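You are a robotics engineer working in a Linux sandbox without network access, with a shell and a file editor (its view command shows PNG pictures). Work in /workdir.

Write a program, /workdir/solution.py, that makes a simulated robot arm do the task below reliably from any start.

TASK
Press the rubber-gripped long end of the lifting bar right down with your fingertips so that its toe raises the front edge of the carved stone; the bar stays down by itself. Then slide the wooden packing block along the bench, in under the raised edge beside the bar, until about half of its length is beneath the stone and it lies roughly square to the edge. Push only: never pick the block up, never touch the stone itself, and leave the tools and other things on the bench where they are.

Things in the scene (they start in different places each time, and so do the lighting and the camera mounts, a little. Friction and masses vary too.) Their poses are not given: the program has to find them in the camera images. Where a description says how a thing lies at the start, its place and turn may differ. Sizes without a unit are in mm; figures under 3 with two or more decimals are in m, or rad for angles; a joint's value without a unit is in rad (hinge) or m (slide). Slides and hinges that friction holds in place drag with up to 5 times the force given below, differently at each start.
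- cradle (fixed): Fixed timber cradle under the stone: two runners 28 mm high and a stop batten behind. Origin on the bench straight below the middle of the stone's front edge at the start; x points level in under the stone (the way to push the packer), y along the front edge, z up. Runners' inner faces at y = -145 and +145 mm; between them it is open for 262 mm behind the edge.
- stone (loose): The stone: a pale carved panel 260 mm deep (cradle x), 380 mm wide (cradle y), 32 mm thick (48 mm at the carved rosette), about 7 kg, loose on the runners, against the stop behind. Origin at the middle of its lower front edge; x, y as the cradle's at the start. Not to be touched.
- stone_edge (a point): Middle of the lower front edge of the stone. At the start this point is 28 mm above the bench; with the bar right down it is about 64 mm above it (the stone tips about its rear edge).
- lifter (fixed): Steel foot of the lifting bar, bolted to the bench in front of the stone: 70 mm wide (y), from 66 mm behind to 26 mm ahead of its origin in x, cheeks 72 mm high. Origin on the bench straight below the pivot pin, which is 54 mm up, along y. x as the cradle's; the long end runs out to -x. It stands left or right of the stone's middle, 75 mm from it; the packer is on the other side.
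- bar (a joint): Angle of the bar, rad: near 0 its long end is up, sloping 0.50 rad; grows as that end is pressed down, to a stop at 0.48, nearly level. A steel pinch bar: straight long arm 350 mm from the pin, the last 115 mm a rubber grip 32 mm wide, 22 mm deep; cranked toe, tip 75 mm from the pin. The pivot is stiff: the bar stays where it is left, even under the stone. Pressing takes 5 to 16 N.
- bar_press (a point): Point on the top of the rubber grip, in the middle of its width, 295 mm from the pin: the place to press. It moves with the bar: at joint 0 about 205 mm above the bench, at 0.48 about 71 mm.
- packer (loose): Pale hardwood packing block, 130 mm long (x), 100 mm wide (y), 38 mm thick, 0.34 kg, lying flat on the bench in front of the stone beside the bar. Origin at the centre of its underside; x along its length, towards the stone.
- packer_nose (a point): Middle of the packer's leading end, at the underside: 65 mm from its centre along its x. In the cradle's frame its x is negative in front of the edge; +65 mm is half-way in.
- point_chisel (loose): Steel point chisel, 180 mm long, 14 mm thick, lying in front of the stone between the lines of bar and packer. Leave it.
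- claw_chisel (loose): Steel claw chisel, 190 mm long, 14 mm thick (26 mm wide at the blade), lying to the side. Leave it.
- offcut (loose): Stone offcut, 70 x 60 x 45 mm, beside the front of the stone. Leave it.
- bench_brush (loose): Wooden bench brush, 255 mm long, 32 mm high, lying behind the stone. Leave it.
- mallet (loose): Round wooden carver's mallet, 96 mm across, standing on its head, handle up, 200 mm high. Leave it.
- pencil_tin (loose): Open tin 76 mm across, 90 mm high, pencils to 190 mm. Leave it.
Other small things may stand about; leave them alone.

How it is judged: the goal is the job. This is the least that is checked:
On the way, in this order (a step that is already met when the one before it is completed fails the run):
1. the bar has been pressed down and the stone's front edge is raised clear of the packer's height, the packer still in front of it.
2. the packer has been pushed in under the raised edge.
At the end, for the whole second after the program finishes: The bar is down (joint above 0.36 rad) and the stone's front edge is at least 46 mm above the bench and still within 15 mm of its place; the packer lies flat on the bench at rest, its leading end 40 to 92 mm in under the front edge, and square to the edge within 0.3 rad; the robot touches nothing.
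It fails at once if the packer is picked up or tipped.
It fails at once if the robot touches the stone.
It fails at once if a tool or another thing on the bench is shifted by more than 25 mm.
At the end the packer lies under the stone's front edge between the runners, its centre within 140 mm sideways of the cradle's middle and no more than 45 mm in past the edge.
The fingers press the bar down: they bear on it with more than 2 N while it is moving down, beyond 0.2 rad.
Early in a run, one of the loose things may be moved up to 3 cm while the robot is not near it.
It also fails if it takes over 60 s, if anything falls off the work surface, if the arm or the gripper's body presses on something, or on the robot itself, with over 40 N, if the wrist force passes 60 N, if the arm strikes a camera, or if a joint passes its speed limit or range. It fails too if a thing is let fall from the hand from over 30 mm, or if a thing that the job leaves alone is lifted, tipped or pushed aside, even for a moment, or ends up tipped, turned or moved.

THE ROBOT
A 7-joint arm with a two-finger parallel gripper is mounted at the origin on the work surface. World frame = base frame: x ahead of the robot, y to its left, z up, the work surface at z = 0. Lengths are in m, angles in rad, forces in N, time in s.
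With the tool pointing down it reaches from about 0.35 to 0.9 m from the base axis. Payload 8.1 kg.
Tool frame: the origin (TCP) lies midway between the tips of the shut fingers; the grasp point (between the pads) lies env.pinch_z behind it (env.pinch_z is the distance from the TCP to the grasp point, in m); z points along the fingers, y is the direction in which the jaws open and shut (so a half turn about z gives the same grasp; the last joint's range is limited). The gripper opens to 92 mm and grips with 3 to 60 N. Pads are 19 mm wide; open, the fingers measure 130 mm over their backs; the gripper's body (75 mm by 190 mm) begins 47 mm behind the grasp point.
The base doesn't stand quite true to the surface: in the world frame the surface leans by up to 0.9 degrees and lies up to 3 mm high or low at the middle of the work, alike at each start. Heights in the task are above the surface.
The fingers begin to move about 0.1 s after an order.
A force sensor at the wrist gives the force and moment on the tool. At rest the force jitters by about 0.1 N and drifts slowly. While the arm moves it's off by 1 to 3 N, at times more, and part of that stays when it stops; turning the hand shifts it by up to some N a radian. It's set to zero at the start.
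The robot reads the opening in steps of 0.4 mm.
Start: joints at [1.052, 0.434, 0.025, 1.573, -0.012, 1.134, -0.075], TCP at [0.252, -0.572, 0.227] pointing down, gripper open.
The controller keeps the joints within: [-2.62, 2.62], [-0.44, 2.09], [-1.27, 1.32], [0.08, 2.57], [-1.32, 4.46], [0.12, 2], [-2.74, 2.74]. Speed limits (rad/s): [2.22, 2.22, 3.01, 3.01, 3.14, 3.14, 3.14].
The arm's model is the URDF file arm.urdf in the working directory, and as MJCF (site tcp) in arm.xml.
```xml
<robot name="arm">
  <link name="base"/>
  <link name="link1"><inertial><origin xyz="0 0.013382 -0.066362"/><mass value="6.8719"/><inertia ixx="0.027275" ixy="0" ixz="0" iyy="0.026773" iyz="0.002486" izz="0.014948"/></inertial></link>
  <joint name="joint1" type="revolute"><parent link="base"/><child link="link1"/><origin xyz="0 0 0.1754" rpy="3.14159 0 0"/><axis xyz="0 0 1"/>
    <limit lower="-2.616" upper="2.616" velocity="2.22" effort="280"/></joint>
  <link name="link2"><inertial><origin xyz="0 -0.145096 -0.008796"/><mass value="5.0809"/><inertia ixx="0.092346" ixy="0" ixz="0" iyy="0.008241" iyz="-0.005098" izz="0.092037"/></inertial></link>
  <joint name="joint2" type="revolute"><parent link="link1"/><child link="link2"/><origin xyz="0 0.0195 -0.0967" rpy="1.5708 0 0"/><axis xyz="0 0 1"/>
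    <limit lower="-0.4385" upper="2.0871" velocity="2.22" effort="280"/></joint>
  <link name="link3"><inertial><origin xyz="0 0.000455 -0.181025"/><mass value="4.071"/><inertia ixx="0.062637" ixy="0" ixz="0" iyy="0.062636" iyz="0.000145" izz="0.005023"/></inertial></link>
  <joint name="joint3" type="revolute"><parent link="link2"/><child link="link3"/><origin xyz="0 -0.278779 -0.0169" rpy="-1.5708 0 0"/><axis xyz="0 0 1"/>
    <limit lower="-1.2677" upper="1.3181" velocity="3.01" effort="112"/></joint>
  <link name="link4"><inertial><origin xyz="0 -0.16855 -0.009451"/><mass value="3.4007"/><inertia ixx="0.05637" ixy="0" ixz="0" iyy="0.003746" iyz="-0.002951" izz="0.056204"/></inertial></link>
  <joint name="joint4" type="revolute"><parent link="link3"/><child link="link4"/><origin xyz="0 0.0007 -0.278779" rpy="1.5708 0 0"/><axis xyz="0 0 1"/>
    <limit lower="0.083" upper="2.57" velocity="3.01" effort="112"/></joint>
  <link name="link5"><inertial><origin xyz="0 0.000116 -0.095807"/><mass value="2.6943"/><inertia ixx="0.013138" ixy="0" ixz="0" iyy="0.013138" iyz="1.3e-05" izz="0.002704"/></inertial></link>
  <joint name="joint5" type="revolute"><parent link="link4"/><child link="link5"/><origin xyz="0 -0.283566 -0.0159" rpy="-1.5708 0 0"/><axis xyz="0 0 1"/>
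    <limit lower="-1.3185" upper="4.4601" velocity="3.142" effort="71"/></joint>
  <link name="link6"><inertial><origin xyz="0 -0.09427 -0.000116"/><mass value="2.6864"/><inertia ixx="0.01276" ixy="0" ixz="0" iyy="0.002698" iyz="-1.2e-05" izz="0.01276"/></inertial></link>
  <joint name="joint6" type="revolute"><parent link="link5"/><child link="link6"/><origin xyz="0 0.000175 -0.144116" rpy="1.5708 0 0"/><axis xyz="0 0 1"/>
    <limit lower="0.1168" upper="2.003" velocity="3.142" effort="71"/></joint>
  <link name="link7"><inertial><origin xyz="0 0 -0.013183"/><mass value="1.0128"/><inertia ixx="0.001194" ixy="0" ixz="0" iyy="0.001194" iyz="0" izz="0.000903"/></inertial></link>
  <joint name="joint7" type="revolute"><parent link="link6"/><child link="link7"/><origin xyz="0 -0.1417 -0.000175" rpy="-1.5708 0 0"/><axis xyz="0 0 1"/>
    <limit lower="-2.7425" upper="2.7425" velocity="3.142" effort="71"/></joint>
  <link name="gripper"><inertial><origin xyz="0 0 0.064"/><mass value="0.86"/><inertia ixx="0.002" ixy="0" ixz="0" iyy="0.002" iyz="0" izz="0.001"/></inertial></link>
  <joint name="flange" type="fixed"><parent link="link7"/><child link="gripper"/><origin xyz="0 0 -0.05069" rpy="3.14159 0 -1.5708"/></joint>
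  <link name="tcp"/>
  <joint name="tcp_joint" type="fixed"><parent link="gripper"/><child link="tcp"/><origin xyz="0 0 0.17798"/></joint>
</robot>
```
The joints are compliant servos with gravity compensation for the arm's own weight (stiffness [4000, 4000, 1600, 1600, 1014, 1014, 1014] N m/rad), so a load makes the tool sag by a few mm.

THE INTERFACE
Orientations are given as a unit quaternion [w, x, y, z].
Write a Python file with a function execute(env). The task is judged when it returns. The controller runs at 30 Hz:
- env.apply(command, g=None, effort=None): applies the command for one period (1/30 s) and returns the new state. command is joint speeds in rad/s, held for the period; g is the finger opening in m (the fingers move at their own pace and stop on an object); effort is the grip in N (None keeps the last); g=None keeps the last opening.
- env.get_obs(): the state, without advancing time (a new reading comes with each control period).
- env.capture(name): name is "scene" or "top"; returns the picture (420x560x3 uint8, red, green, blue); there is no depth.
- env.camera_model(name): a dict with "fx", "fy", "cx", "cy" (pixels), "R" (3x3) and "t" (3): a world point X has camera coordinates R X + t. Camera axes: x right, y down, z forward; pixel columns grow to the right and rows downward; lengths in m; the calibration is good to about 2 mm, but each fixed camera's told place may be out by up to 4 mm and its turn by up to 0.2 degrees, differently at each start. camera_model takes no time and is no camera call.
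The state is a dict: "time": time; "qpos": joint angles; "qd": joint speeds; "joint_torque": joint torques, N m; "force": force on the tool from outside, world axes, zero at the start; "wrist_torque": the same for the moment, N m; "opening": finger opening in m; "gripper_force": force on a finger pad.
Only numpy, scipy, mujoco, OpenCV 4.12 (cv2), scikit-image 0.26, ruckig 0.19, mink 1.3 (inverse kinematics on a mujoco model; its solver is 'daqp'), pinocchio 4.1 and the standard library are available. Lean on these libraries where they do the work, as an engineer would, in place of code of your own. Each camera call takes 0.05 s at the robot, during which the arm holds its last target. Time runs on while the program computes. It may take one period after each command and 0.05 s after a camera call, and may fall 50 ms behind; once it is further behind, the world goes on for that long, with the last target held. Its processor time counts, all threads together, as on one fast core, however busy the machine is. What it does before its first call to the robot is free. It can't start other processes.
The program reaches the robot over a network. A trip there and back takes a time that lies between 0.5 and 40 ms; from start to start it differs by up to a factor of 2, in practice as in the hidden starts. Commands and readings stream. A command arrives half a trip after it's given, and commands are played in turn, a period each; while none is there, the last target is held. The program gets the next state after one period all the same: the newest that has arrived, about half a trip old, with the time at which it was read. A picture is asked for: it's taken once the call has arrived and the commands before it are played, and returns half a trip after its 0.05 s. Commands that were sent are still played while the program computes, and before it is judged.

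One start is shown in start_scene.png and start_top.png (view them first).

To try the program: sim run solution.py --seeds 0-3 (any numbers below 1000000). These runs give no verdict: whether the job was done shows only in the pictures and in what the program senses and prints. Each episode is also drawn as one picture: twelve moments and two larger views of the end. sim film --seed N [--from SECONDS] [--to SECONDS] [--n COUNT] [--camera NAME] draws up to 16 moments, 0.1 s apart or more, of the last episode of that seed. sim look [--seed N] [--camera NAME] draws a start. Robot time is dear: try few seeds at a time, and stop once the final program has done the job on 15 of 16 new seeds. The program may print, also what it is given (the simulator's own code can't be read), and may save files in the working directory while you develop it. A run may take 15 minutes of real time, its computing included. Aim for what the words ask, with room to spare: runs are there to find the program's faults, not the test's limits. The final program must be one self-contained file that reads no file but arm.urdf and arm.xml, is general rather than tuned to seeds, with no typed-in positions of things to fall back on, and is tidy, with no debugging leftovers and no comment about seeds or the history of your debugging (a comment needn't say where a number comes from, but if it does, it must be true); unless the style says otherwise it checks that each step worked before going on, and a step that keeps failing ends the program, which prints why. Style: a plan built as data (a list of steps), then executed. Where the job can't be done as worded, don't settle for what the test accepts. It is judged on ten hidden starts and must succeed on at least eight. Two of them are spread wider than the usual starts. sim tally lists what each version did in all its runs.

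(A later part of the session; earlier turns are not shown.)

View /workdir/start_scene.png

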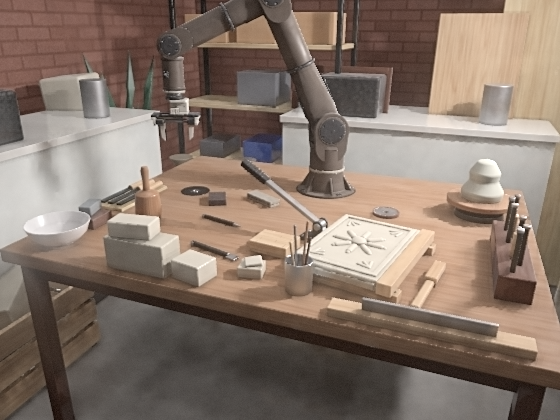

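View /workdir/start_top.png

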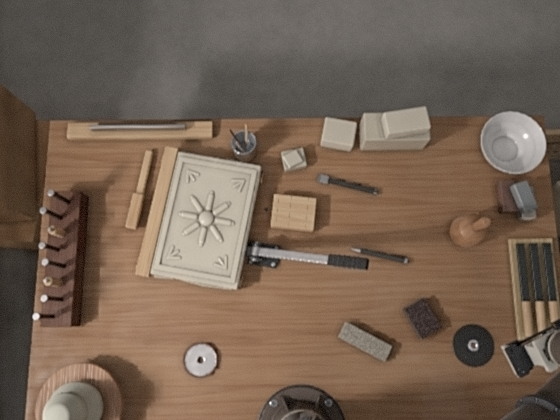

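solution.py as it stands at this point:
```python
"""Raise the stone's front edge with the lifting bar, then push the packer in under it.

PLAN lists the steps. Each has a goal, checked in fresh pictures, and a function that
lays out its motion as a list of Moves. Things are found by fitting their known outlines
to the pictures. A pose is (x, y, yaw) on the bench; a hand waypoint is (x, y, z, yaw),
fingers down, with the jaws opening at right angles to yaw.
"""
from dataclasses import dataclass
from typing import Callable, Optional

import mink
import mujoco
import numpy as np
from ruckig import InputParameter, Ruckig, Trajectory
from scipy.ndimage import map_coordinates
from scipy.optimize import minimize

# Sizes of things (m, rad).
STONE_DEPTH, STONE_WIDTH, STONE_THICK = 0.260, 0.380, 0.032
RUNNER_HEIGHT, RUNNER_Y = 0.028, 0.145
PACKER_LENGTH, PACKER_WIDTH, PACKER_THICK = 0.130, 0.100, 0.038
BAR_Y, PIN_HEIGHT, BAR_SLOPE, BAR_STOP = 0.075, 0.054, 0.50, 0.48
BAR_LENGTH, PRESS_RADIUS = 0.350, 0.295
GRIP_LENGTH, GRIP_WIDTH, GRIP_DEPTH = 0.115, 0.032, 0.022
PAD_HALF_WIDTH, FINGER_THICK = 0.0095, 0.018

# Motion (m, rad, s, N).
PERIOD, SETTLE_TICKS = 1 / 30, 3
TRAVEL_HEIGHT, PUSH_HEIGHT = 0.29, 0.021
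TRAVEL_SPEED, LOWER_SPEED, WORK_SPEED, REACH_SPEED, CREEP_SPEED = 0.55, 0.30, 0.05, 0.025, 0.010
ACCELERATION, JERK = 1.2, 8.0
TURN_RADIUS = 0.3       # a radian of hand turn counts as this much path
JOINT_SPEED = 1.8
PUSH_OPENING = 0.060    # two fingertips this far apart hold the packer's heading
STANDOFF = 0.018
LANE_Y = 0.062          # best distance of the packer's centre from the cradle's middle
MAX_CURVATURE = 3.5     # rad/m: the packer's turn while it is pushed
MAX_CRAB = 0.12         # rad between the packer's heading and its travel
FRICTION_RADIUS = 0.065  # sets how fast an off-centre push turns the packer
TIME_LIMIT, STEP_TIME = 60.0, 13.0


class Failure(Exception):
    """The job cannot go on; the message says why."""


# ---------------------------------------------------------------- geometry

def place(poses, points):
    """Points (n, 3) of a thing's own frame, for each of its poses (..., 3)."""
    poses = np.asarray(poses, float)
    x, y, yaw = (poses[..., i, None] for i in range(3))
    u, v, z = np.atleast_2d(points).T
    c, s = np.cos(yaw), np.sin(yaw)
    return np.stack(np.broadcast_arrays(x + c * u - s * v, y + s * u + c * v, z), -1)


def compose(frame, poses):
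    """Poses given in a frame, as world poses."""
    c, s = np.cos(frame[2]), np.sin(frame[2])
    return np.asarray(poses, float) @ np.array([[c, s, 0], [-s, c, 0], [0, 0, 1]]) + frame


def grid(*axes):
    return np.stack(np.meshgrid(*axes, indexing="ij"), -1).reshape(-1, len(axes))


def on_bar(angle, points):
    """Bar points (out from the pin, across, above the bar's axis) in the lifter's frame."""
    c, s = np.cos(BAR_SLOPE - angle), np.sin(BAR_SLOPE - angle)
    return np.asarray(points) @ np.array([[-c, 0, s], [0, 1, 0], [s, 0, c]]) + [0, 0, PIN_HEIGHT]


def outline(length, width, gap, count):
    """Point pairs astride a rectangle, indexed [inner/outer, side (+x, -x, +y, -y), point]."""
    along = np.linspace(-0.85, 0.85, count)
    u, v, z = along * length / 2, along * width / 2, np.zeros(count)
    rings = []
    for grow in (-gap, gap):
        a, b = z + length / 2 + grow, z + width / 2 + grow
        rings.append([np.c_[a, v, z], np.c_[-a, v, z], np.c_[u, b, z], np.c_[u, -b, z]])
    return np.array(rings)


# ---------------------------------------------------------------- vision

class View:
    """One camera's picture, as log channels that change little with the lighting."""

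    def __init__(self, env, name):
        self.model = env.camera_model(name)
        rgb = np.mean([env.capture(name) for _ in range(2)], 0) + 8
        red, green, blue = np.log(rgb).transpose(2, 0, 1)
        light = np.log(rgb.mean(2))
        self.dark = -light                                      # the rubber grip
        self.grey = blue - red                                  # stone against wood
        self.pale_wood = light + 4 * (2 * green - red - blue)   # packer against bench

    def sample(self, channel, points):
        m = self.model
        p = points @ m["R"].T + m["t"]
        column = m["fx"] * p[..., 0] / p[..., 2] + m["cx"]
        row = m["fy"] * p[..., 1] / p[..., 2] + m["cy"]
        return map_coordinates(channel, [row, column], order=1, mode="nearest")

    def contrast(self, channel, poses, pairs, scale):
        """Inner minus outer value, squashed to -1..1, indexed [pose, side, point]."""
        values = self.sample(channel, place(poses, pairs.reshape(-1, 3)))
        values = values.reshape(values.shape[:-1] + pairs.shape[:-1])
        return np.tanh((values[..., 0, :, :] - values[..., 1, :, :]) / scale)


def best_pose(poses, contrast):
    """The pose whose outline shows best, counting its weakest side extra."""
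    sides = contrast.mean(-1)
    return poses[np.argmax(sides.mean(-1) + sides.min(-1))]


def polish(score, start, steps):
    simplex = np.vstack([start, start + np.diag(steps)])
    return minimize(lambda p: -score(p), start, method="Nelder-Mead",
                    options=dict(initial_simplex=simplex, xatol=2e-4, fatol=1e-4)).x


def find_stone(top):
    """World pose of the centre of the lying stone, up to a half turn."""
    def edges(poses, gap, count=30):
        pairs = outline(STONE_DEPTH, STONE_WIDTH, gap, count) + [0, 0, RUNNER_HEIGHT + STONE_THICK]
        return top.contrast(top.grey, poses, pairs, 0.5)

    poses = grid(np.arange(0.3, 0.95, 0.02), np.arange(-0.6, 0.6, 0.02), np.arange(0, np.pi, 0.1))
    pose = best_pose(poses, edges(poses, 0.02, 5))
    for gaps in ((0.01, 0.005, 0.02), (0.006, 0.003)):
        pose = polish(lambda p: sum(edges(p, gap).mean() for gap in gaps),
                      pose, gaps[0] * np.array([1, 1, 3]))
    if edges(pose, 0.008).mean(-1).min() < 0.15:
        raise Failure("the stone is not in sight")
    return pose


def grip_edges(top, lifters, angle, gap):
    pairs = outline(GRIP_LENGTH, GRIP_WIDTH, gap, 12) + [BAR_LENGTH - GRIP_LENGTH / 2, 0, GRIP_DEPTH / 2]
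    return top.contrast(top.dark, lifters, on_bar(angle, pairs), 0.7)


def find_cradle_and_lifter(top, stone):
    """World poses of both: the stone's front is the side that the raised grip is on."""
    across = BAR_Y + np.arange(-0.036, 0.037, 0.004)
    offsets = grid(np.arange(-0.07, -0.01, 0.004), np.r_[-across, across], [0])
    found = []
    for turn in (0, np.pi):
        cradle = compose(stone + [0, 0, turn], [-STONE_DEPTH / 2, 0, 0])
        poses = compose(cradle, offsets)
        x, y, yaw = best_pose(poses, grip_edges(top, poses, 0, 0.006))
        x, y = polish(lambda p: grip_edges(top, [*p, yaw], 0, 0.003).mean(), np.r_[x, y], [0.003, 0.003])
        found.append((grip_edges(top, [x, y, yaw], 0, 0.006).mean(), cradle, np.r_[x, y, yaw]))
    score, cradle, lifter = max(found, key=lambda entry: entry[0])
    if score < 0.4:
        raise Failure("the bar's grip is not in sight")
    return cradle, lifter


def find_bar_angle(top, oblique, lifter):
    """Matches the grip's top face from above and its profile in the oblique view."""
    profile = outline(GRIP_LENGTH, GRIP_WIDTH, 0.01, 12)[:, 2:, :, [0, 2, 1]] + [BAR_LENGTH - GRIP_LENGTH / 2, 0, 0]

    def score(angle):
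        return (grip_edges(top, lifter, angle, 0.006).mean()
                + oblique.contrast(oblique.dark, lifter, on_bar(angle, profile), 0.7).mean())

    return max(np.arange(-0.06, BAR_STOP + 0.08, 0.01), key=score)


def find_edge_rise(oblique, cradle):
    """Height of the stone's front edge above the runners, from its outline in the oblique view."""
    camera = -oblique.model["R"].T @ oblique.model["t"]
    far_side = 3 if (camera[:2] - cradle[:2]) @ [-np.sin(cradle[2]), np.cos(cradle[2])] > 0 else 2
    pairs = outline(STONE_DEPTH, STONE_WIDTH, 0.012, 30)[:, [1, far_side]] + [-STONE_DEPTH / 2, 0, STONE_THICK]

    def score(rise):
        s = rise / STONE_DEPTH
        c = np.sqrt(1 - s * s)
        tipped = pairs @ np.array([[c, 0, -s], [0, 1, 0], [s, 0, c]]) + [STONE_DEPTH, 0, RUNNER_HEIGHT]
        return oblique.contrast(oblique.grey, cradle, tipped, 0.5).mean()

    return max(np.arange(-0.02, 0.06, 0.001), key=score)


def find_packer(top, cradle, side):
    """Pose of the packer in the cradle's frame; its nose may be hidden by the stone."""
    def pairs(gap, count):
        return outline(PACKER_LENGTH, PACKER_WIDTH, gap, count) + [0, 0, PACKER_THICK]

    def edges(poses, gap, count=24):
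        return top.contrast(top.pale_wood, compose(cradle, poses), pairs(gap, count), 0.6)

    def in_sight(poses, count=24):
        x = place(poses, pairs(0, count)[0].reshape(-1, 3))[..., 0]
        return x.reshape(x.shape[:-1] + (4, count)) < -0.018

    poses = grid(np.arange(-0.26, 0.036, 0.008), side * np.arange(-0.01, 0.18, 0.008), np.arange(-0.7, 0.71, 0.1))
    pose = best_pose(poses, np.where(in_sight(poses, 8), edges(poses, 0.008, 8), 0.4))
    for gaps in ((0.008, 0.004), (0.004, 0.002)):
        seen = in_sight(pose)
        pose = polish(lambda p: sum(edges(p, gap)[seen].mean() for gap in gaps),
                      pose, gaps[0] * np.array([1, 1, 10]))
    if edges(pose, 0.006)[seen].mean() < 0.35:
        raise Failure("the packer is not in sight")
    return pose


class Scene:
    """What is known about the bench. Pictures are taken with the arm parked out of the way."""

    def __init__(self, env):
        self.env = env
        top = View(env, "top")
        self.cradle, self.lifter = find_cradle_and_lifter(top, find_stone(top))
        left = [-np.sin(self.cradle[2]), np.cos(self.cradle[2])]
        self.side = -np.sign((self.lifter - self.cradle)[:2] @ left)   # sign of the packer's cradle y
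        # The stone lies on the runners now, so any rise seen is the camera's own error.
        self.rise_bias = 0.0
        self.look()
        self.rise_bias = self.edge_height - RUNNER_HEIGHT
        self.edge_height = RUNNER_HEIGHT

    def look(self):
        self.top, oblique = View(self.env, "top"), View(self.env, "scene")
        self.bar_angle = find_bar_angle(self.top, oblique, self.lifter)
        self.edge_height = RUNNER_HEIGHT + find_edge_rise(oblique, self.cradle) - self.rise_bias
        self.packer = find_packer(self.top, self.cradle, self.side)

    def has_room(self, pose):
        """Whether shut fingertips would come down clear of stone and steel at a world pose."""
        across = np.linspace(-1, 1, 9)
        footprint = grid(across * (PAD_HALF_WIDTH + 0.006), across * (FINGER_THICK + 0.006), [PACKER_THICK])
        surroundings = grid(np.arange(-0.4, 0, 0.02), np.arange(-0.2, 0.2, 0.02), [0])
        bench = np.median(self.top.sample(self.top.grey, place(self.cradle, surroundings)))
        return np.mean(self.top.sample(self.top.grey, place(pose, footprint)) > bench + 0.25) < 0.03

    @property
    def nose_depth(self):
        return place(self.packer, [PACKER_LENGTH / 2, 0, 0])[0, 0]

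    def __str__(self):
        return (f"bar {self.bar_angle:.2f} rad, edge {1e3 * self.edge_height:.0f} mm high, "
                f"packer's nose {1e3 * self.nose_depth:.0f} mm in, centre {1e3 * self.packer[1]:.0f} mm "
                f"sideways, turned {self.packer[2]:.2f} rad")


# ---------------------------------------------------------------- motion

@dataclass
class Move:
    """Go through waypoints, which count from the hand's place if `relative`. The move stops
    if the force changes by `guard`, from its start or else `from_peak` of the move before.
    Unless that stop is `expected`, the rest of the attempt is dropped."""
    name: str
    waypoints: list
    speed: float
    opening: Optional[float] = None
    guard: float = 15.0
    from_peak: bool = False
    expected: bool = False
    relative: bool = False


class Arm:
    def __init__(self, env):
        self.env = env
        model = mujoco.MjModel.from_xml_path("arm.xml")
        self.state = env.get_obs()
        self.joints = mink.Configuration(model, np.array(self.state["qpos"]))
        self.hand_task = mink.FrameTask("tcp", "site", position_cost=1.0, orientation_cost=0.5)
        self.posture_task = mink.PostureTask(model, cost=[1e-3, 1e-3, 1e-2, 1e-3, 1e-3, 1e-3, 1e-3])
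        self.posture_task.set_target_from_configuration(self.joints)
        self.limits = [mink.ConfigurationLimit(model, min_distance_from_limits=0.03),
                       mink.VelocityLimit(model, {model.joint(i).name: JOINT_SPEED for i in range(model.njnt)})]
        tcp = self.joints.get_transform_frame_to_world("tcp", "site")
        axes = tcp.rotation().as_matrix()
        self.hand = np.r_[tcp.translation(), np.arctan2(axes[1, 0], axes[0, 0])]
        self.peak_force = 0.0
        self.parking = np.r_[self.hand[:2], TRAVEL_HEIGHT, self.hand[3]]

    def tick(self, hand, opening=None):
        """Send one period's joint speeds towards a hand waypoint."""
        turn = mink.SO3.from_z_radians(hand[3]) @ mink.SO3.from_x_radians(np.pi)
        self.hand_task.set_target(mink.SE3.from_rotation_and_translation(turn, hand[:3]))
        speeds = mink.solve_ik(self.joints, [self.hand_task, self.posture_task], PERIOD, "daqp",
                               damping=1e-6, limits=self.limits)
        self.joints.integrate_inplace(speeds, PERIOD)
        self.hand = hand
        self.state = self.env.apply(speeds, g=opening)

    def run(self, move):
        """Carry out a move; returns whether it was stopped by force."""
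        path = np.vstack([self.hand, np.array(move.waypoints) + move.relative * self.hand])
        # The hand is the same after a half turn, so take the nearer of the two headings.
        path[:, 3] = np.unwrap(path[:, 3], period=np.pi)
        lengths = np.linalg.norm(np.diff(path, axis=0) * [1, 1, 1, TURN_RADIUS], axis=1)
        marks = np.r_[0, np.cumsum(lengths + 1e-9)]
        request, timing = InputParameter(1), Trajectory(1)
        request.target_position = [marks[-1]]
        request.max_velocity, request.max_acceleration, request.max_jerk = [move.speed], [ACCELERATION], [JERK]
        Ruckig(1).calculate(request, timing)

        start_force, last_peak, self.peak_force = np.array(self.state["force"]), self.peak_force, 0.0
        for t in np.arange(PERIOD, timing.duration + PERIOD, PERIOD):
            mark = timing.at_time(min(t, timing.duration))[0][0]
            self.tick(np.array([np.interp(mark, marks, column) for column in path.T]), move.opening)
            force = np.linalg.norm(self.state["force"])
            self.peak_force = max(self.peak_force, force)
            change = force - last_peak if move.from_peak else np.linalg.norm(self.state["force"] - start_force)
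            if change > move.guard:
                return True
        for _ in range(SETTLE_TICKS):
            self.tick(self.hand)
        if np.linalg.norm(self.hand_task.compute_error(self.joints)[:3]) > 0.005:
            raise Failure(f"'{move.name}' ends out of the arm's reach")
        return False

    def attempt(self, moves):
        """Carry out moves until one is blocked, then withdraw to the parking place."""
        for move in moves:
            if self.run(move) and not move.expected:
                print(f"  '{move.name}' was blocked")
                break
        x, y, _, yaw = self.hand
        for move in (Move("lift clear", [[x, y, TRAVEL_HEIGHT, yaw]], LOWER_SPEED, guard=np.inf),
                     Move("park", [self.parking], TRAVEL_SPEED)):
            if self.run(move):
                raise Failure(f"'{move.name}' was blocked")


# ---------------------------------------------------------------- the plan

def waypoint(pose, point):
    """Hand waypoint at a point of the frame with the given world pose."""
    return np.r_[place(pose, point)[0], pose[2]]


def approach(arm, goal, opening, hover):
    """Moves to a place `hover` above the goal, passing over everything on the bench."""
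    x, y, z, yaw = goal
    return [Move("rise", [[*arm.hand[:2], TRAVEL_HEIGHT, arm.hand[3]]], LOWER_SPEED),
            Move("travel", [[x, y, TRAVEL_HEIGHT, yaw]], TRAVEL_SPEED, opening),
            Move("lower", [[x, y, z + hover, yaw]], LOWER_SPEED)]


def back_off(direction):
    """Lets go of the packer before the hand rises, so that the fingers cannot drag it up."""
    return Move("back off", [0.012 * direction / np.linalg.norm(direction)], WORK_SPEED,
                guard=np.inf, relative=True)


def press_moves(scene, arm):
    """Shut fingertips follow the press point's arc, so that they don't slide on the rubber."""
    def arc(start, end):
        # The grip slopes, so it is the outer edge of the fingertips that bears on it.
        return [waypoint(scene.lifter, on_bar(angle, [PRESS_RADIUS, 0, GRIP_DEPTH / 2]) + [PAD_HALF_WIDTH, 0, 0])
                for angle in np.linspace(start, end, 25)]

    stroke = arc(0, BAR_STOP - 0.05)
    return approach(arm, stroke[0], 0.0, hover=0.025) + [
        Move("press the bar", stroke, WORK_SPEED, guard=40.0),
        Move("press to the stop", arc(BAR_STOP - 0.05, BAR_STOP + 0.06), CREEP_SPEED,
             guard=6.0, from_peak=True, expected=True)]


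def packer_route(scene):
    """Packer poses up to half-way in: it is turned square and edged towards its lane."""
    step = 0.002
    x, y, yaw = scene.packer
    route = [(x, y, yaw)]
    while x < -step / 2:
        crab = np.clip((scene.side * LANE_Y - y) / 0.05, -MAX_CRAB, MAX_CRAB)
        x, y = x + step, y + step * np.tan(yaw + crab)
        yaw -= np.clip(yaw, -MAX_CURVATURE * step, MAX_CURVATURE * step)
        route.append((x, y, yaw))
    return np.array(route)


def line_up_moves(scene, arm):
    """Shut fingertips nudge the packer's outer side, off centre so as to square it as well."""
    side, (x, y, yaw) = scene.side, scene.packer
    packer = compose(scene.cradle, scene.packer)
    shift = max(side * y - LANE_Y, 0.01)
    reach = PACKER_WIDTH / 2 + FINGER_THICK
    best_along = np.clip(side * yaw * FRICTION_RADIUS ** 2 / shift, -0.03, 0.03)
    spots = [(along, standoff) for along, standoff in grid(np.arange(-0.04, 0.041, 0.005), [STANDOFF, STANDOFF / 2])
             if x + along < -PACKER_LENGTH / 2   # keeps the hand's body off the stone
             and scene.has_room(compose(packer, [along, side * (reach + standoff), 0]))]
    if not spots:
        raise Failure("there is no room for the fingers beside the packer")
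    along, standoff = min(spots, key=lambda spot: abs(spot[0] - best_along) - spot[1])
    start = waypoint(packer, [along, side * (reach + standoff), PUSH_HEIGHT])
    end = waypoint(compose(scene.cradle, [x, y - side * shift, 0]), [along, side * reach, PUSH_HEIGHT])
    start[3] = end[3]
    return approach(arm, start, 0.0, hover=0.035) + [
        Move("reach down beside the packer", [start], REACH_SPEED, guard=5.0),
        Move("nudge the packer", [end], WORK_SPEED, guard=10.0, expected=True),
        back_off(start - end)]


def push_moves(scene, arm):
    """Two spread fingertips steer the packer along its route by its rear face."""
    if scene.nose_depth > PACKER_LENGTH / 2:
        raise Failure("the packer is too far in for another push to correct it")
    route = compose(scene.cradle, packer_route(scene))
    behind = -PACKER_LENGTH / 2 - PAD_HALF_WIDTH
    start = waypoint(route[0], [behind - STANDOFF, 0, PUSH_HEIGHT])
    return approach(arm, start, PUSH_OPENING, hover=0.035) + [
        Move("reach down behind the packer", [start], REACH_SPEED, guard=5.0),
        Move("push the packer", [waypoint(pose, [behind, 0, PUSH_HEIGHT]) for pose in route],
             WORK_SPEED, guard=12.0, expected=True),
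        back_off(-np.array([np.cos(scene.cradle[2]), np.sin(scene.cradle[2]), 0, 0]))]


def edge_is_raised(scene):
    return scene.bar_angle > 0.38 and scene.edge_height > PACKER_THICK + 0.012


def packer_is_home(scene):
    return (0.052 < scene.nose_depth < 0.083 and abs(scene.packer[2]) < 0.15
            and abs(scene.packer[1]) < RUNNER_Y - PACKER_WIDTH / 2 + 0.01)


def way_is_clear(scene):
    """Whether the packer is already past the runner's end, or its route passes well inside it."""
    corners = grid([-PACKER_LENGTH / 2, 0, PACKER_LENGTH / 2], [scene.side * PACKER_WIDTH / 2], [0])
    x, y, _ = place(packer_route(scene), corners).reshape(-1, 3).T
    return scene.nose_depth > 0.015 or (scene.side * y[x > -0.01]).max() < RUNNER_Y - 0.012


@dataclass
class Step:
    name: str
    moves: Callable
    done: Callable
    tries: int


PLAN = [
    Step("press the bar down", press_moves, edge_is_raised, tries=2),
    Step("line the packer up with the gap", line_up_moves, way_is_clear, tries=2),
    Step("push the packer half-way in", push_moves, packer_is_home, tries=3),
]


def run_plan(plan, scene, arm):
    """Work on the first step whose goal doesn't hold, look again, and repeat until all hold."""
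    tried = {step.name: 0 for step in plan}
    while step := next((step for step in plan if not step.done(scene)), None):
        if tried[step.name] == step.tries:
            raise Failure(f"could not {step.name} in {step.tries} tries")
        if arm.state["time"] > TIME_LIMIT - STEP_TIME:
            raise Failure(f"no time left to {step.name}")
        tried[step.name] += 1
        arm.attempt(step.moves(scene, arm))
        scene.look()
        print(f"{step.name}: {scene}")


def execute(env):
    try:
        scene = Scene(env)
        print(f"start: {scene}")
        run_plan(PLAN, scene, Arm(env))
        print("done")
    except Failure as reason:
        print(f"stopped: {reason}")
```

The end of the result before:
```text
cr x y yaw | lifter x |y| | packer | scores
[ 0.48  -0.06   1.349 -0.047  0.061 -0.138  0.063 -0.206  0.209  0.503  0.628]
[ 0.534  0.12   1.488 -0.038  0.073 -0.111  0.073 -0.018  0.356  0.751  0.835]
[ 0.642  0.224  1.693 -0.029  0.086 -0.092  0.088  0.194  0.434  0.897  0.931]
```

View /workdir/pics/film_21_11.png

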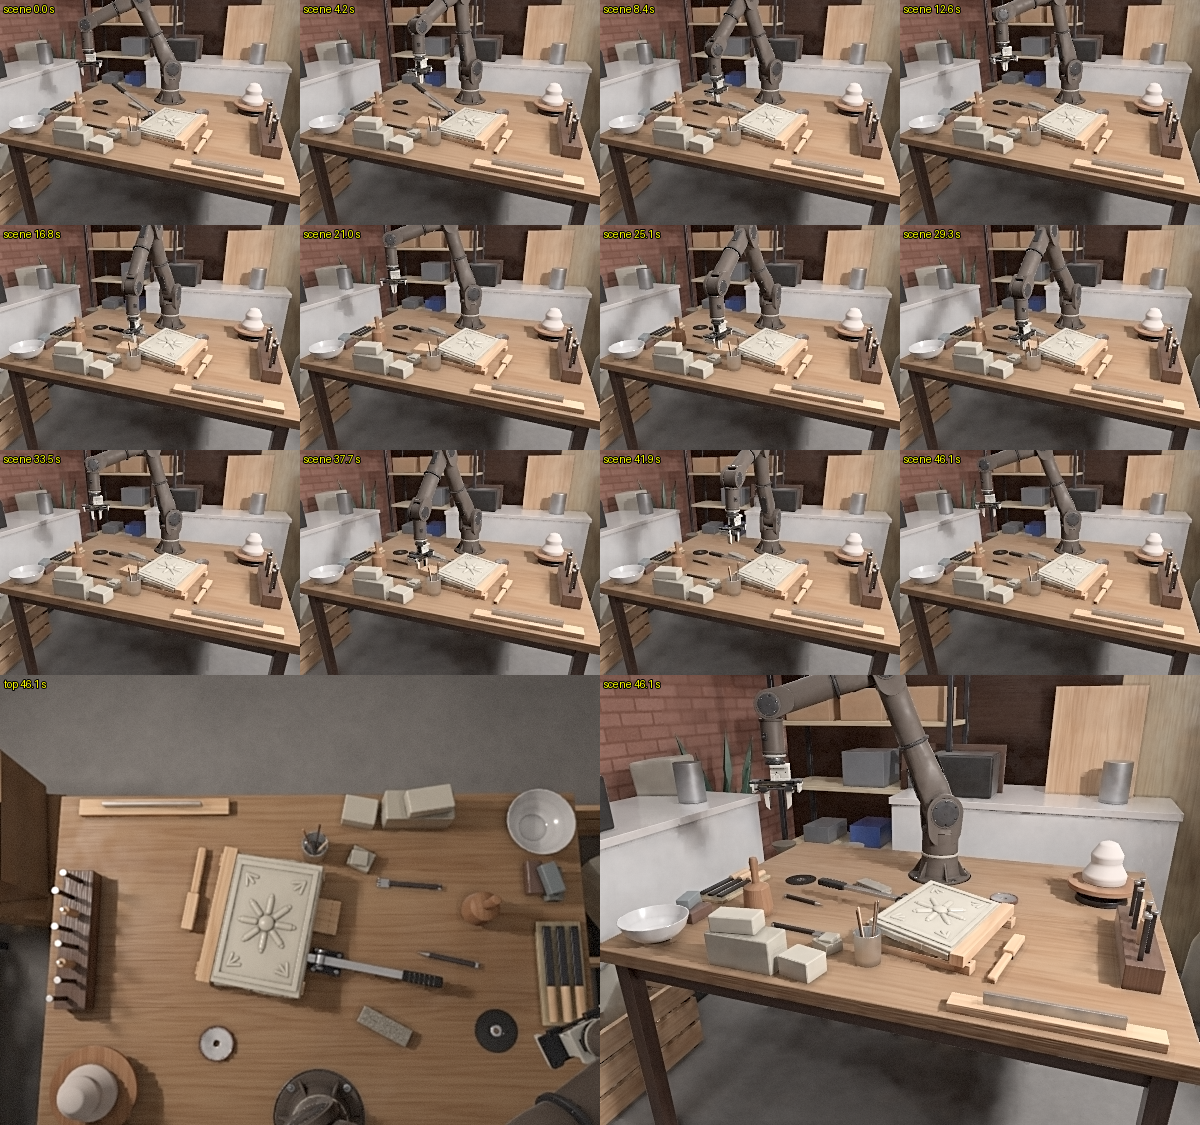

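```bash
cd /workdir; sed -i 's/\.min() < 0.15:/.min() < 0.1:/; s/if score < 0.4:/if score < 0.3:/; s/\[seen\].mean() < 0.35:/[seen].mean() < 0.3:/' solution.py; sed -n '195,420p' solution.py; sim run solution.py --seeds 100-107
```

```text
        return top.contrast(top.pale_wood, compose(cradle, poses), pairs(gap, count), 0.6)

    def in_sight(poses, count=24):
        x = place(poses, pairs(0, count)[0].reshape(-1, 3))[..., 0]
        return x.reshape(x.shape[:-1] + (4, count)) < -0.018

    poses = grid(np.arange(-0.26, 0.036, 0.008), side * np.arange(-0.01, 0.18, 0.008), np.arange(-0.7, 0.71, 0.1))
    pose = best_pose(poses, np.where(in_sight(poses, 8), edges(poses, 0.008, 8), 0.4))
    for gaps in ((0.008, 0.004), (0.004, 0.002)):
        seen = in_sight(pose)
        pose = polish(lambda p: sum(edges(p, gap)[seen].mean() for gap in gaps),
                      pose, gaps[0] * np.array([1, 1, 10]))
    if edges(pose, 0.006)[seen].mean() < 0.3:
        raise Failure("the packer is not in sight")
    return pose


class Scene:
    """What is known about the bench. Pictures are taken with the arm parked out of the way."""

    def __init__(self, env):
        self.env = env
        top = View(env, "top")
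        self.cradle, self.lifter = find_cradle_and_lifter(top, find_stone(top))
        left = [-np.sin(self.cradle[2]), np.cos(self.cradle[2])]
        self.side = -np.sign((self.lifter - self.cradle)[:2] @ left)   # sign of the packer's cradle y
        # The stone lies on the runners now, so any rise seen is the camera's own error.
        self.rise_bias = 0.0
        self.look()
        self.rise_bias = self.edge_height - RUNNER_HEIGHT
        self.edge_height = RUNNER_HEIGHT

    def look(self):
        self.top, oblique = View(self.env, "top"), View(self.env, "scene")
        self.bar_angle = find_bar_angle(self.top, oblique, self.lifter)
        self.edge_height = RUNNER_HEIGHT + find_edge_rise(oblique, self.cradle) - self.rise_bias
        self.packer = find_packer(self.top, self.cradle, self.side)

    def has_room(self, pose):
        """Whether shut fingertips would come down clear of stone and steel at a world pose."""
        across = np.linspace(-1, 1, 9)
        footprint = grid(across * (PAD_HALF_WIDTH + 0.006), across * (FINGER_THICK + 0.006), [PACKER_THICK])
        surroundings = grid(np.arange(-0.4, 0, 0.02), np.arange(-0.2, 0.2, 0.02), [0])
        bench = np.median(self.top.sample(self.top.grey, place(self.cradle, surroundings)))
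        return np.mean(self.top.sample(self.top.grey, place(pose, footprint)) > bench + 0.25) < 0.03

    @property
    def nose_depth(self):
        return place(self.packer, [PACKER_LENGTH / 2, 0, 0])[0, 0]

    def __str__(self):
        return (f"bar {self.bar_angle:.2f} rad, edge {1e3 * self.edge_height:.0f} mm high, "
                f"packer's nose {1e3 * self.nose_depth:.0f} mm in, centre {1e3 * self.packer[1]:.0f} mm "
                f"sideways, turned {self.packer[2]:.2f} rad")


# ---------------------------------------------------------------- motion

@dataclass
class Move:
    """Go through waypoints, which count from the hand's place if `relative`. The move stops
    if the force changes by `guard`, from its start or else `from_peak` of the move before.
    Unless that stop is `expected`, the rest of the attempt is dropped."""
    name: str
    waypoints: list
    speed: float
    opening: Optional[float] = None
    guard: float = 15.0
    from_peak: bool = False
    expected: bool = False
    relative: bool = False


class Arm:
    def __init__(self, env):
        self.env = env
        model = mujoco.MjModel.from_xml_path("arm.xml")
        self.state = env.get_obs()
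        self.joints = mink.Configuration(model, np.array(self.state["qpos"]))
        self.hand_task = mink.FrameTask("tcp", "site", position_cost=1.0, orientation_cost=0.5)
        self.posture_task = mink.PostureTask(model, cost=[1e-3, 1e-3, 1e-2, 1e-3, 1e-3, 1e-3, 1e-3])
        self.posture_task.set_target_from_configuration(self.joints)
        self.limits = [mink.ConfigurationLimit(model, min_distance_from_limits=0.03),
                       mink.VelocityLimit(model, {model.joint(i).name: JOINT_SPEED for i in range(model.njnt)})]
        tcp = self.joints.get_transform_frame_to_world("tcp", "site")
        axes = tcp.rotation().as_matrix()
        self.hand = np.r_[tcp.translation(), np.arctan2(axes[1, 0], axes[0, 0])]
        self.peak_force = 0.0
        self.parking = np.r_[self.hand[:2], TRAVEL_HEIGHT, self.hand[3]]

    def tick(self, hand, opening=None):
        """Send one period's joint speeds towards a hand waypoint."""
        turn = mink.SO3.from_z_radians(hand[3]) @ mink.SO3.from_x_radians(np.pi)
        self.hand_task.set_target(mink.SE3.from_rotation_and_translation(turn, hand[:3]))
        speeds = mink.solve_ik(self.joints, [self.hand_task, self.posture_task], PERIOD, "daqp",
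                               damping=1e-6, limits=self.limits)
        self.joints.integrate_inplace(speeds, PERIOD)
        self.hand = hand
        self.state = self.env.apply(speeds, g=opening)

    def run(self, move):
        """Carry out a move; returns whether it was stopped by force."""
        path = np.vstack([self.hand, np.array(move.waypoints) + move.relative * self.hand])
        # The hand is the same after a half turn, so take the nearer of the two headings.
        path[:, 3] = np.unwrap(path[:, 3], period=np.pi)
        lengths = np.linalg.norm(np.diff(path, axis=0) * [1, 1, 1, TURN_RADIUS], axis=1)
        marks = np.r_[0, np.cumsum(lengths + 1e-9)]
        request, timing = InputParameter(1), Trajectory(1)
        request.target_position = [marks[-1]]
        request.max_velocity, request.max_acceleration, request.max_jerk = [move.speed], [ACCELERATION], [JERK]
        Ruckig(1).calculate(request, timing)

        start_force, last_peak, self.peak_force = np.array(self.state["force"]), self.peak_force, 0.0
        for t in np.arange(PERIOD, timing.duration + PERIOD, PERIOD):
            mark = timing.at_time(min(t, timing.duration))[0][0]
            self.tick(np.array([np.interp(mark, marks, column) for column in path.T]), move.opening)
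            force = np.linalg.norm(self.state["force"])
            self.peak_force = max(self.peak_force, force)
            change = force - last_peak if move.from_peak else np.linalg.norm(self.state["force"] - start_force)
            if change > move.guard:
                return True
        for _ in range(SETTLE_TICKS):
            self.tick(self.hand)
        if np.linalg.norm(self.hand_task.compute_error(self.joints)[:3]) > 0.005:
            raise Failure(f"'{move.name}' ends out of the arm's reach")
        return False

    def attempt(self, moves):
        """Carry out moves until one is blocked, then withdraw to the parking place."""
        for move in moves:
            if self.run(move) and not move.expected:
                print(f"  '{move.name}' was blocked")
                break
        x, y, _, yaw = self.hand
        for move in (Move("lift clear", [[x, y, TRAVEL_HEIGHT, yaw]], LOWER_SPEED, guard=np.inf),
                     Move("park", [self.parking], TRAVEL_SPEED)):
            if self.run(move):
                raise Failure(f"'{move.name}' was blocked")


# ---------------------------------------------------------------- the plan

def waypoint(pose, point):
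    """Hand waypoint at a point of the frame with the given world pose."""
    return np.r_[place(pose, point)[0], pose[2]]


def approach(arm, goal, opening, hover):
    """Moves to a place `hover` above the goal, passing over everything on the bench."""
    x, y, z, yaw = goal
    return [Move("rise", [[*arm.hand[:2], TRAVEL_HEIGHT, arm.hand[3]]], LOWER_SPEED),
            Move("travel", [[x, y, TRAVEL_HEIGHT, yaw]], TRAVEL_SPEED, opening),
            Move("lower", [[x, y, z + hover, yaw]], LOWER_SPEED)]


def back_off(direction):
    """Lets go of the packer before the hand rises, so that the fingers cannot drag it up."""
    return Move("back off", [0.012 * direction / np.linalg.norm(direction)], WORK_SPEED,
                guard=np.inf, relative=True)


def press_moves(scene, arm):
    """Shut fingertips follow the press point's arc, so that they don't slide on the rubber."""
    def arc(start, end):
        # The grip slopes, so it is the outer edge of the fingertips that bears on it.
        return [waypoint(scene.lifter, on_bar(angle, [PRESS_RADIUS, 0, GRIP_DEPTH / 2]) + [PAD_HALF_WIDTH, 0, 0])
                for angle in np.linspace(start, end, 25)]

    stroke = arc(0, BAR_STOP - 0.05)
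    return approach(arm, stroke[0], 0.0, hover=0.025) + [
        Move("press the bar", stroke, WORK_SPEED, guard=40.0),
        Move("press to the stop", arc(BAR_STOP - 0.05, BAR_STOP + 0.06), CREEP_SPEED,
             guard=6.0, from_peak=True, expected=True)]


def packer_route(scene):
    """Packer poses up to half-way in: it is turned square and edged towards its lane."""
    step = 0.002
    x, y, yaw = scene.packer
    route = [(x, y, yaw)]
    while x < -step / 2:
        crab = np.clip((scene.side * LANE_Y - y) / 0.05, -MAX_CRAB, MAX_CRAB)
        x, y = x + step, y + step * np.tan(yaw + crab)
        yaw -= np.clip(yaw, -MAX_CURVATURE * step, MAX_CURVATURE * step)
        route.append((x, y, yaw))
    return np.array(route)


def line_up_moves(scene, arm):
    """Shut fingertips nudge the packer's outer side, off centre so as to square it as well."""
    side, (x, y, yaw) = scene.side, scene.packer
    packer = compose(scene.cradle, scene.packer)
    shift = max(side * y - LANE_Y, 0.01)
    reach = PACKER_WIDTH / 2 + FINGER_THICK
    best_along = np.clip(side * yaw * FRICTION_RADIUS ** 2 / shift, -0.03, 0.03)
    spots = [(along, standoff) for along, standoff in grid(np.arange(-0.04, 0.041, 0.005), [STANDOFF, STANDOFF / 2])
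             if x + along < -PACKER_LENGTH / 2   # keeps the hand's body off the stone
             and scene.has_room(compose(packer, [along, side * (reach + standoff), 0]))]
    if not spots:
        raise Failure("there is no room for the fingers beside the packer")
    along, standoff = min(spots, key=lambda spot: abs(spot[0] - best_along) - spot[1])
    start = waypoint(packer, [along, side * (reach + standoff), PUSH_HEIGHT])
    end = waypoint(compose(scene.cradle, [x, y - side * shift, 0]), [along, side * reach, PUSH_HEIGHT])
    start[3] = end[3]
    return approach(arm, start, 0.0, hover=0.035) + [
        Move("reach down beside the packer", [start], REACH_SPEED, guard=5.0),
        Move("nudge the packer", [end], WORK_SPEED, guard=10.0, expected=True),
        back_off(start - end)]


def push_moves(scene, arm):
    """Two spread fingertips steer the packer along its route by its rear face."""
    if scene.nose_depth > PACKER_LENGTH / 2:
        raise Failure("the packer is too far in for another push to correct it")
    route = compose(scene.cradle, packer_route(scene))
    behind = -PACKER_LENGTH / 2 - PAD_HALF_WIDTH
    start = waypoint(route[0], [behind - STANDOFF, 0, PUSH_HEIGHT])
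    return approach(arm, start, PUSH_OPENING, hover=0.035) + [
        Move("reach down behind the packer", [start], REACH_SPEED, guard=5.0),
        Move("push the packer", [waypoint(pose, [behind, 0, PUSH_HEIGHT]) for pose in route],
             WORK_SPEED, guard=12.0, expected=True),
        back_off(-np.array([np.cos(scene.cradle[2]), np.sin(scene.cradle[2]), 0, 0]))]


def edge_is_raised(scene):
    return scene.bar_angle > 0.38 and scene.edge_height > PACKER_THICK + 0.012
seed 100: ran (26.08 s, 0.67 s of it while the program computed)
  peaks (forces smoothed over 0.04 s; joint_speed as a share of its limit): {'wrist_N': 20.67, 'joint_speed': 0.51}
  printed:
    start: bar 0.03 rad, edge 28 mm high, packer's nose -52 mm in, centre 70 mm sideways, turned 0.20 rad
    press the bar down: bar 0.52 rad, edge 66 mm high, packer's nose -52 mm in, centre 70 mm sideways, turned 0.20 rad
    push the packer half-way in: bar 0.52 rad, edge 66 mm high, packer's nose 61 mm in, centre 63 mm sideways, turned -0.01 rad
    done
seed 101: ran (26.05 s, 0.63 s of it while the program computed)
  peaks (forces smoothed over 0.04 s; joint_speed as a share of its limit): {'wrist_N': 19.85, 'joint_speed': 0.47}
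  printed:
    start: bar 0.03 rad, edge 28 mm high, packer's nose -56 mm in, centre 65 mm sideways, turned 0.01 rad
    press the bar down: bar 0.51 rad, edge 66 mm high, packer's nose -56 mm in, centre 65 mm sideways, turned 0.01 rad
    push the packer half-way in: bar 0.51 rad, edge 65 mm high, packer's nose 67 mm in, centre 62 mm sideways, turned -0.00 rad
    done
seed 102: ran (26.17 s, 0.56 s of it while the program computed)
  peaks (forces smoothed over 0.04 s; joint_speed as a share of its limit): {'wrist_N': 20.97, 'joint_speed': 0.44}
  printed:
    start: bar 0.03 rad, edge 28 mm high, packer's nose -67 mm in, centre -73 mm sideways, turned 0.17 rad
    press the bar down: bar 0.50 rad, edge 64 mm high, packer's nose -66 mm in, centre -73 mm sideways, turned 0.17 rad
    push the packer half-way in: bar 0.50 rad, edge 64 mm high, packer's nose 70 mm in, centre -61 mm sideways, turned 0.01 rad
    done
seed 103: ran (26.67 s, 0.69 s of it while the program computed)
  peaks (forces smoothed over 0.04 s; joint_speed as a share of its limit): {'wrist_N': 23.35, 'joint_speed': 0.46}
  printed:
    start: bar 0.04 rad, edge 28 mm high, packer's nose -70 mm in, centre -61 mm sideways, turned -0.12 rad
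    press the bar down: bar 0.50 rad, edge 63 mm high, packer's nose -70 mm in, centre -61 mm sideways, turned -0.12 rad
    push the packer half-way in: bar 0.50 rad, edge 64 mm high, packer's nose 70 mm in, centre -62 mm sideways, turned 0.01 rad
    done
seed 104: ran (26.4 s, 0.52 s of it while the program computed)
  peaks (forces smoothed over 0.04 s; joint_speed as a share of its limit): {'wrist_N': 19.82, 'joint_speed': 0.52}
  printed:
    start: bar 0.02 rad, edge 28 mm high, packer's nose -60 mm in, centre 78 mm sideways, turned 0.03 rad
    press the bar down: bar 0.52 rad, edge 66 mm high, packer's nose -60 mm in, centre 78 mm sideways, turned 0.03 rad
    push the packer half-way in: bar 0.52 rad, edge 67 mm high, packer's nose 67 mm in, centre 66 mm sideways, turned 0.00 rad
    done
seed 105: ran (25.83 s, 0.52 s of it while the program computed)
  peaks (forces smoothed over 0.04 s; joint_speed as a share of its limit): {'wrist_N': 18.51, 'joint_speed': 0.43}
  printed:
    start: bar 0.02 rad, edge 28 mm high, packer's nose -50 mm in, centre -73 mm sideways, turned 0.10 rad
    press the bar down: bar 0.48 rad, edge 62 mm high, packer's nose -50 mm in, centre -73 mm sideways, turned 0.10 rad
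    push the packer half-way in: bar 0.48 rad, edge 62 mm high, packer's nose 74 mm in, centre -61 mm sideways, turned 0.02 rad
    done
seed 106: ran (25.63 s, 0.58 s of it while the program computed)
  peaks (forces smoothed over 0.04 s; joint_speed as a share of its limit): {'wrist_N': 17.45, 'joint_speed': 0.57}
  printed:
    start: bar 0.03 rad, edge 28 mm high, packer's nose -29 mm in, centre 66 mm sideways, turned 0.17 rad
    press the bar down: bar 0.51 rad, edge 67 mm high, packer's nose -30 mm in, centre 66 mm sideways, turned 0.17 rad
    push the packer half-way in: bar 0.50 rad, edge 67 mm high, packer's nose 64 mm in, centre 63 mm sideways, turned 0.01 rad
    done
seed 107: ran (25.72 s, 0.47 s of it while the program computed)
  peaks (forces smoothed over 0.04 s; joint_speed as a share of its limit): {'wrist_N': 19.28, 'joint_speed': 0.49}
  printed:
    start: bar 0.04 rad, edge 28 mm high, packer's nose -58 mm in, centre 81 mm sideways, turned -0.08 rad
    press the bar down: bar 0.52 rad, edge 64 mm high, packer's nose -59 mm in, centre 81 mm sideways, turned -0.08 rad
    push the packer half-way in: bar 0.52 rad, edge 65 mm high, packer's nose 61 mm in, centre 68 mm sideways, turned -0.01 rad
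    done
seed 100 drawn, picture: /workdir/pics/film_29_100.png
seed 101 drawn, picture: /workdir/pics/film_29_101.png
seed 102 drawn, picture: /workdir/pics/film_29_102.png
seed 103 drawn, picture: /workdir/pics/film_29_103.png
seed 104 drawn, picture: /workdir/pics/film_29_104.png
seed 105 drawn, picture: /workdir/pics/film_29_105.png
seed 106 drawn, picture: /workdir/pics/film_29_106.png
seed 107 drawn, picture: /workdir/pics/film_29_107.png
8 run
```

```bash
cd /workdir; sim run solution.py --seeds 108-115 | grep -v drawn
cat > cmp.py <<'E'
import cv2,glob,subprocess,numpy as np
out=[]
for s in range(100,116):
    p=subprocess.check_output(f'sim look --seed {s} --camera top',shell=True,text=True).split()[-1]
    a=cv2.imread(p); b=cv2.imread(glob.glob(f'pics/film_*_{s}.png')[0])[675:1125,:600]
    a=cv2.resize(a,(600,450))
    g=lambda x:cv2.GaussianBlur(np.log(x.astype(np.float32).mean(2)+10),(0,0),1)
    d=g(a)-g(b); d-=cv2.GaussianBlur(d,(0,0),8)
    b=b.copy(); b[np.abs(d)>0.17]=(255,0,255)
    out.append(b[110:390,90:570])
cv2.imwrite('z.png',np.vstack([np.hstack(out[i:i+4]) for i in range(0,16,4)]))
E
python3 cmp.py
```

View /workdir/z.png

```text
seed 108: ran (25.47 s, 0.65 s of it while the program computed)
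  peaks (forces smoothed over 0.04 s; joint_speed as a share of its limit): {'wrist_N': 21.81, 'joint_speed': 0.42}
  printed:
    start: bar 0.02 rad, edge 28 mm high, packer's nose -63 mm in, centre -72 mm sideways, turned -0.17 rad
    press the bar down: bar 0.48 rad, edge 67 mm high, packer's nose -64 mm in, centre -72 mm sideways, turned -0.17 rad
    push the packer half-way in: bar 0.48 rad, edge 67 mm high, packer's nose 64 mm in, centre -63 mm sideways, turned -0.00 rad
    done
seed 109: ran (26.52 s, 0.63 s of it while the program computed)
  peaks (forces smoothed over 0.04 s; joint_speed as a share of its limit): {'wrist_N': 20.84, 'joint_speed': 0.48}
  printed:
    start: bar 0.02 rad, edge 28 mm high, packer's nose -66 mm in, centre 84 mm sideways, turned 0.01 rad
    press the bar down: bar 0.52 rad, edge 80 mm high, packer's nose -66 mm in, centre 84 mm sideways, turned 0.02 rad
    push the packer half-way in: bar 0.52 rad, edge 80 mm high, packer's nose 61 mm in, centre 69 mm sideways, turned 0.01 rad
    done
seed 110: ran (26.51 s, 0.62 s of it while the program computed)
  peaks (forces smoothed over 0.04 s; joint_speed as a share of its limit): {'wrist_N': 21.55, 'joint_speed': 0.5}
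  printed:
    start: bar 0.04 rad, edge 28 mm high, packer's nose -41 mm in, centre 70 mm sideways, turned 0.14 rad
    press the bar down: bar 0.55 rad, edge 71 mm high, packer's nose -41 mm in, centre 70 mm sideways, turned 0.13 rad
    push the packer half-way in: bar 0.55 rad, edge 71 mm high, packer's nose 65 mm in, centre 64 mm sideways, turned -0.00 rad
    done
seed 111: ran (26.31 s, 0.55 s of it while the program computed)
  peaks (forces smoothed over 0.04 s; joint_speed as a share of its limit): {'wrist_N': 18.5, 'joint_speed': 0.48}
  printed:
    start: bar 0.02 rad, edge 28 mm high, packer's nose -46 mm in, centre 77 mm sideways, turned 0.14 rad
    press the bar down: bar 0.52 rad, edge 69 mm high, packer's nose -46 mm in, centre 77 mm sideways, turned 0.14 rad
    push the packer half-way in: bar 0.51 rad, edge 70 mm high, packer's nose 64 mm in, centre 67 mm sideways, turned 0.02 rad
    done
seed 112: ran (25.27 s, 0.56 s of it while the program computed)
  peaks (forces smoothed over 0.04 s; joint_speed as a share of its limit): {'wrist_N': 20.49, 'joint_speed': 0.44}
  printed:
    start: bar 0.03 rad, edge 28 mm high, packer's nose -37 mm in, centre -67 mm sideways, turned -0.15 rad
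    press the bar down: bar 0.50 rad, edge 63 mm high, packer's nose -37 mm in, centre -67 mm sideways, turned -0.16 rad
    push the packer half-way in: bar 0.50 rad, edge 62 mm high, packer's nose 75 mm in, centre -64 mm sideways, turned 0.02 rad
    done
seed 113: ran (24.87 s, 0.58 s of it while the program computed)
  peaks (forces smoothed over 0.04 s; joint_speed as a share of its limit): {'wrist_N': 21.55, 'joint_speed': 0.38}
  printed:
    start: bar 0.03 rad, edge 28 mm high, packer's nose -38 mm in, centre -88 mm sideways, turned 0.14 rad
    press the bar down: bar 0.49 rad, edge 63 mm high, packer's nose -39 mm in, centre -88 mm sideways, turned 0.14 rad
    push the packer half-way in: bar 0.49 rad, edge 63 mm high, packer's nose 68 mm in, centre -73 mm sideways, turned -0.00 rad
    done
seed 114: ran (25.12 s, 0.53 s of it while the program computed)
  peaks (forces smoothed over 0.04 s; joint_speed as a share of its limit): {'wrist_N': 19.38, 'joint_speed': 0.4}
  printed:
    start: bar 0.01 rad, edge 28 mm high, packer's nose -68 mm in, centre -73 mm sideways, turned -0.00 rad
    press the bar down: bar 0.50 rad, edge 86 mm high, packer's nose -70 mm in, centre -73 mm sideways, turned 0.00 rad
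    push the packer half-way in: bar 0.49 rad, edge 86 mm high, packer's nose 62 mm in, centre -62 mm sideways, turned 0.01 rad
    done
seed 115: ran (26.13 s, 0.48 s of it while the program computed)
  peaks (forces smoothed over 0.04 s; joint_speed as a share of its limit): {'wrist_N': 20.71, 'joint_speed': 0.51}
  printed:
    start: bar 0.03 rad, edge 28 mm high, packer's nose -34 mm in, centre 81 mm sideways, turned -0.11 rad
    press the bar down: bar 0.51 rad, edge 64 mm high, packer's nose -34 mm in, centre 81 mm sideways, turned -0.11 rad
    push the packer half-way in: bar 0.51 rad, edge 64 mm high, packer's nose 62 mm in, centre 69 mm sideways, turned 0.00 rad
    done
8 run
```

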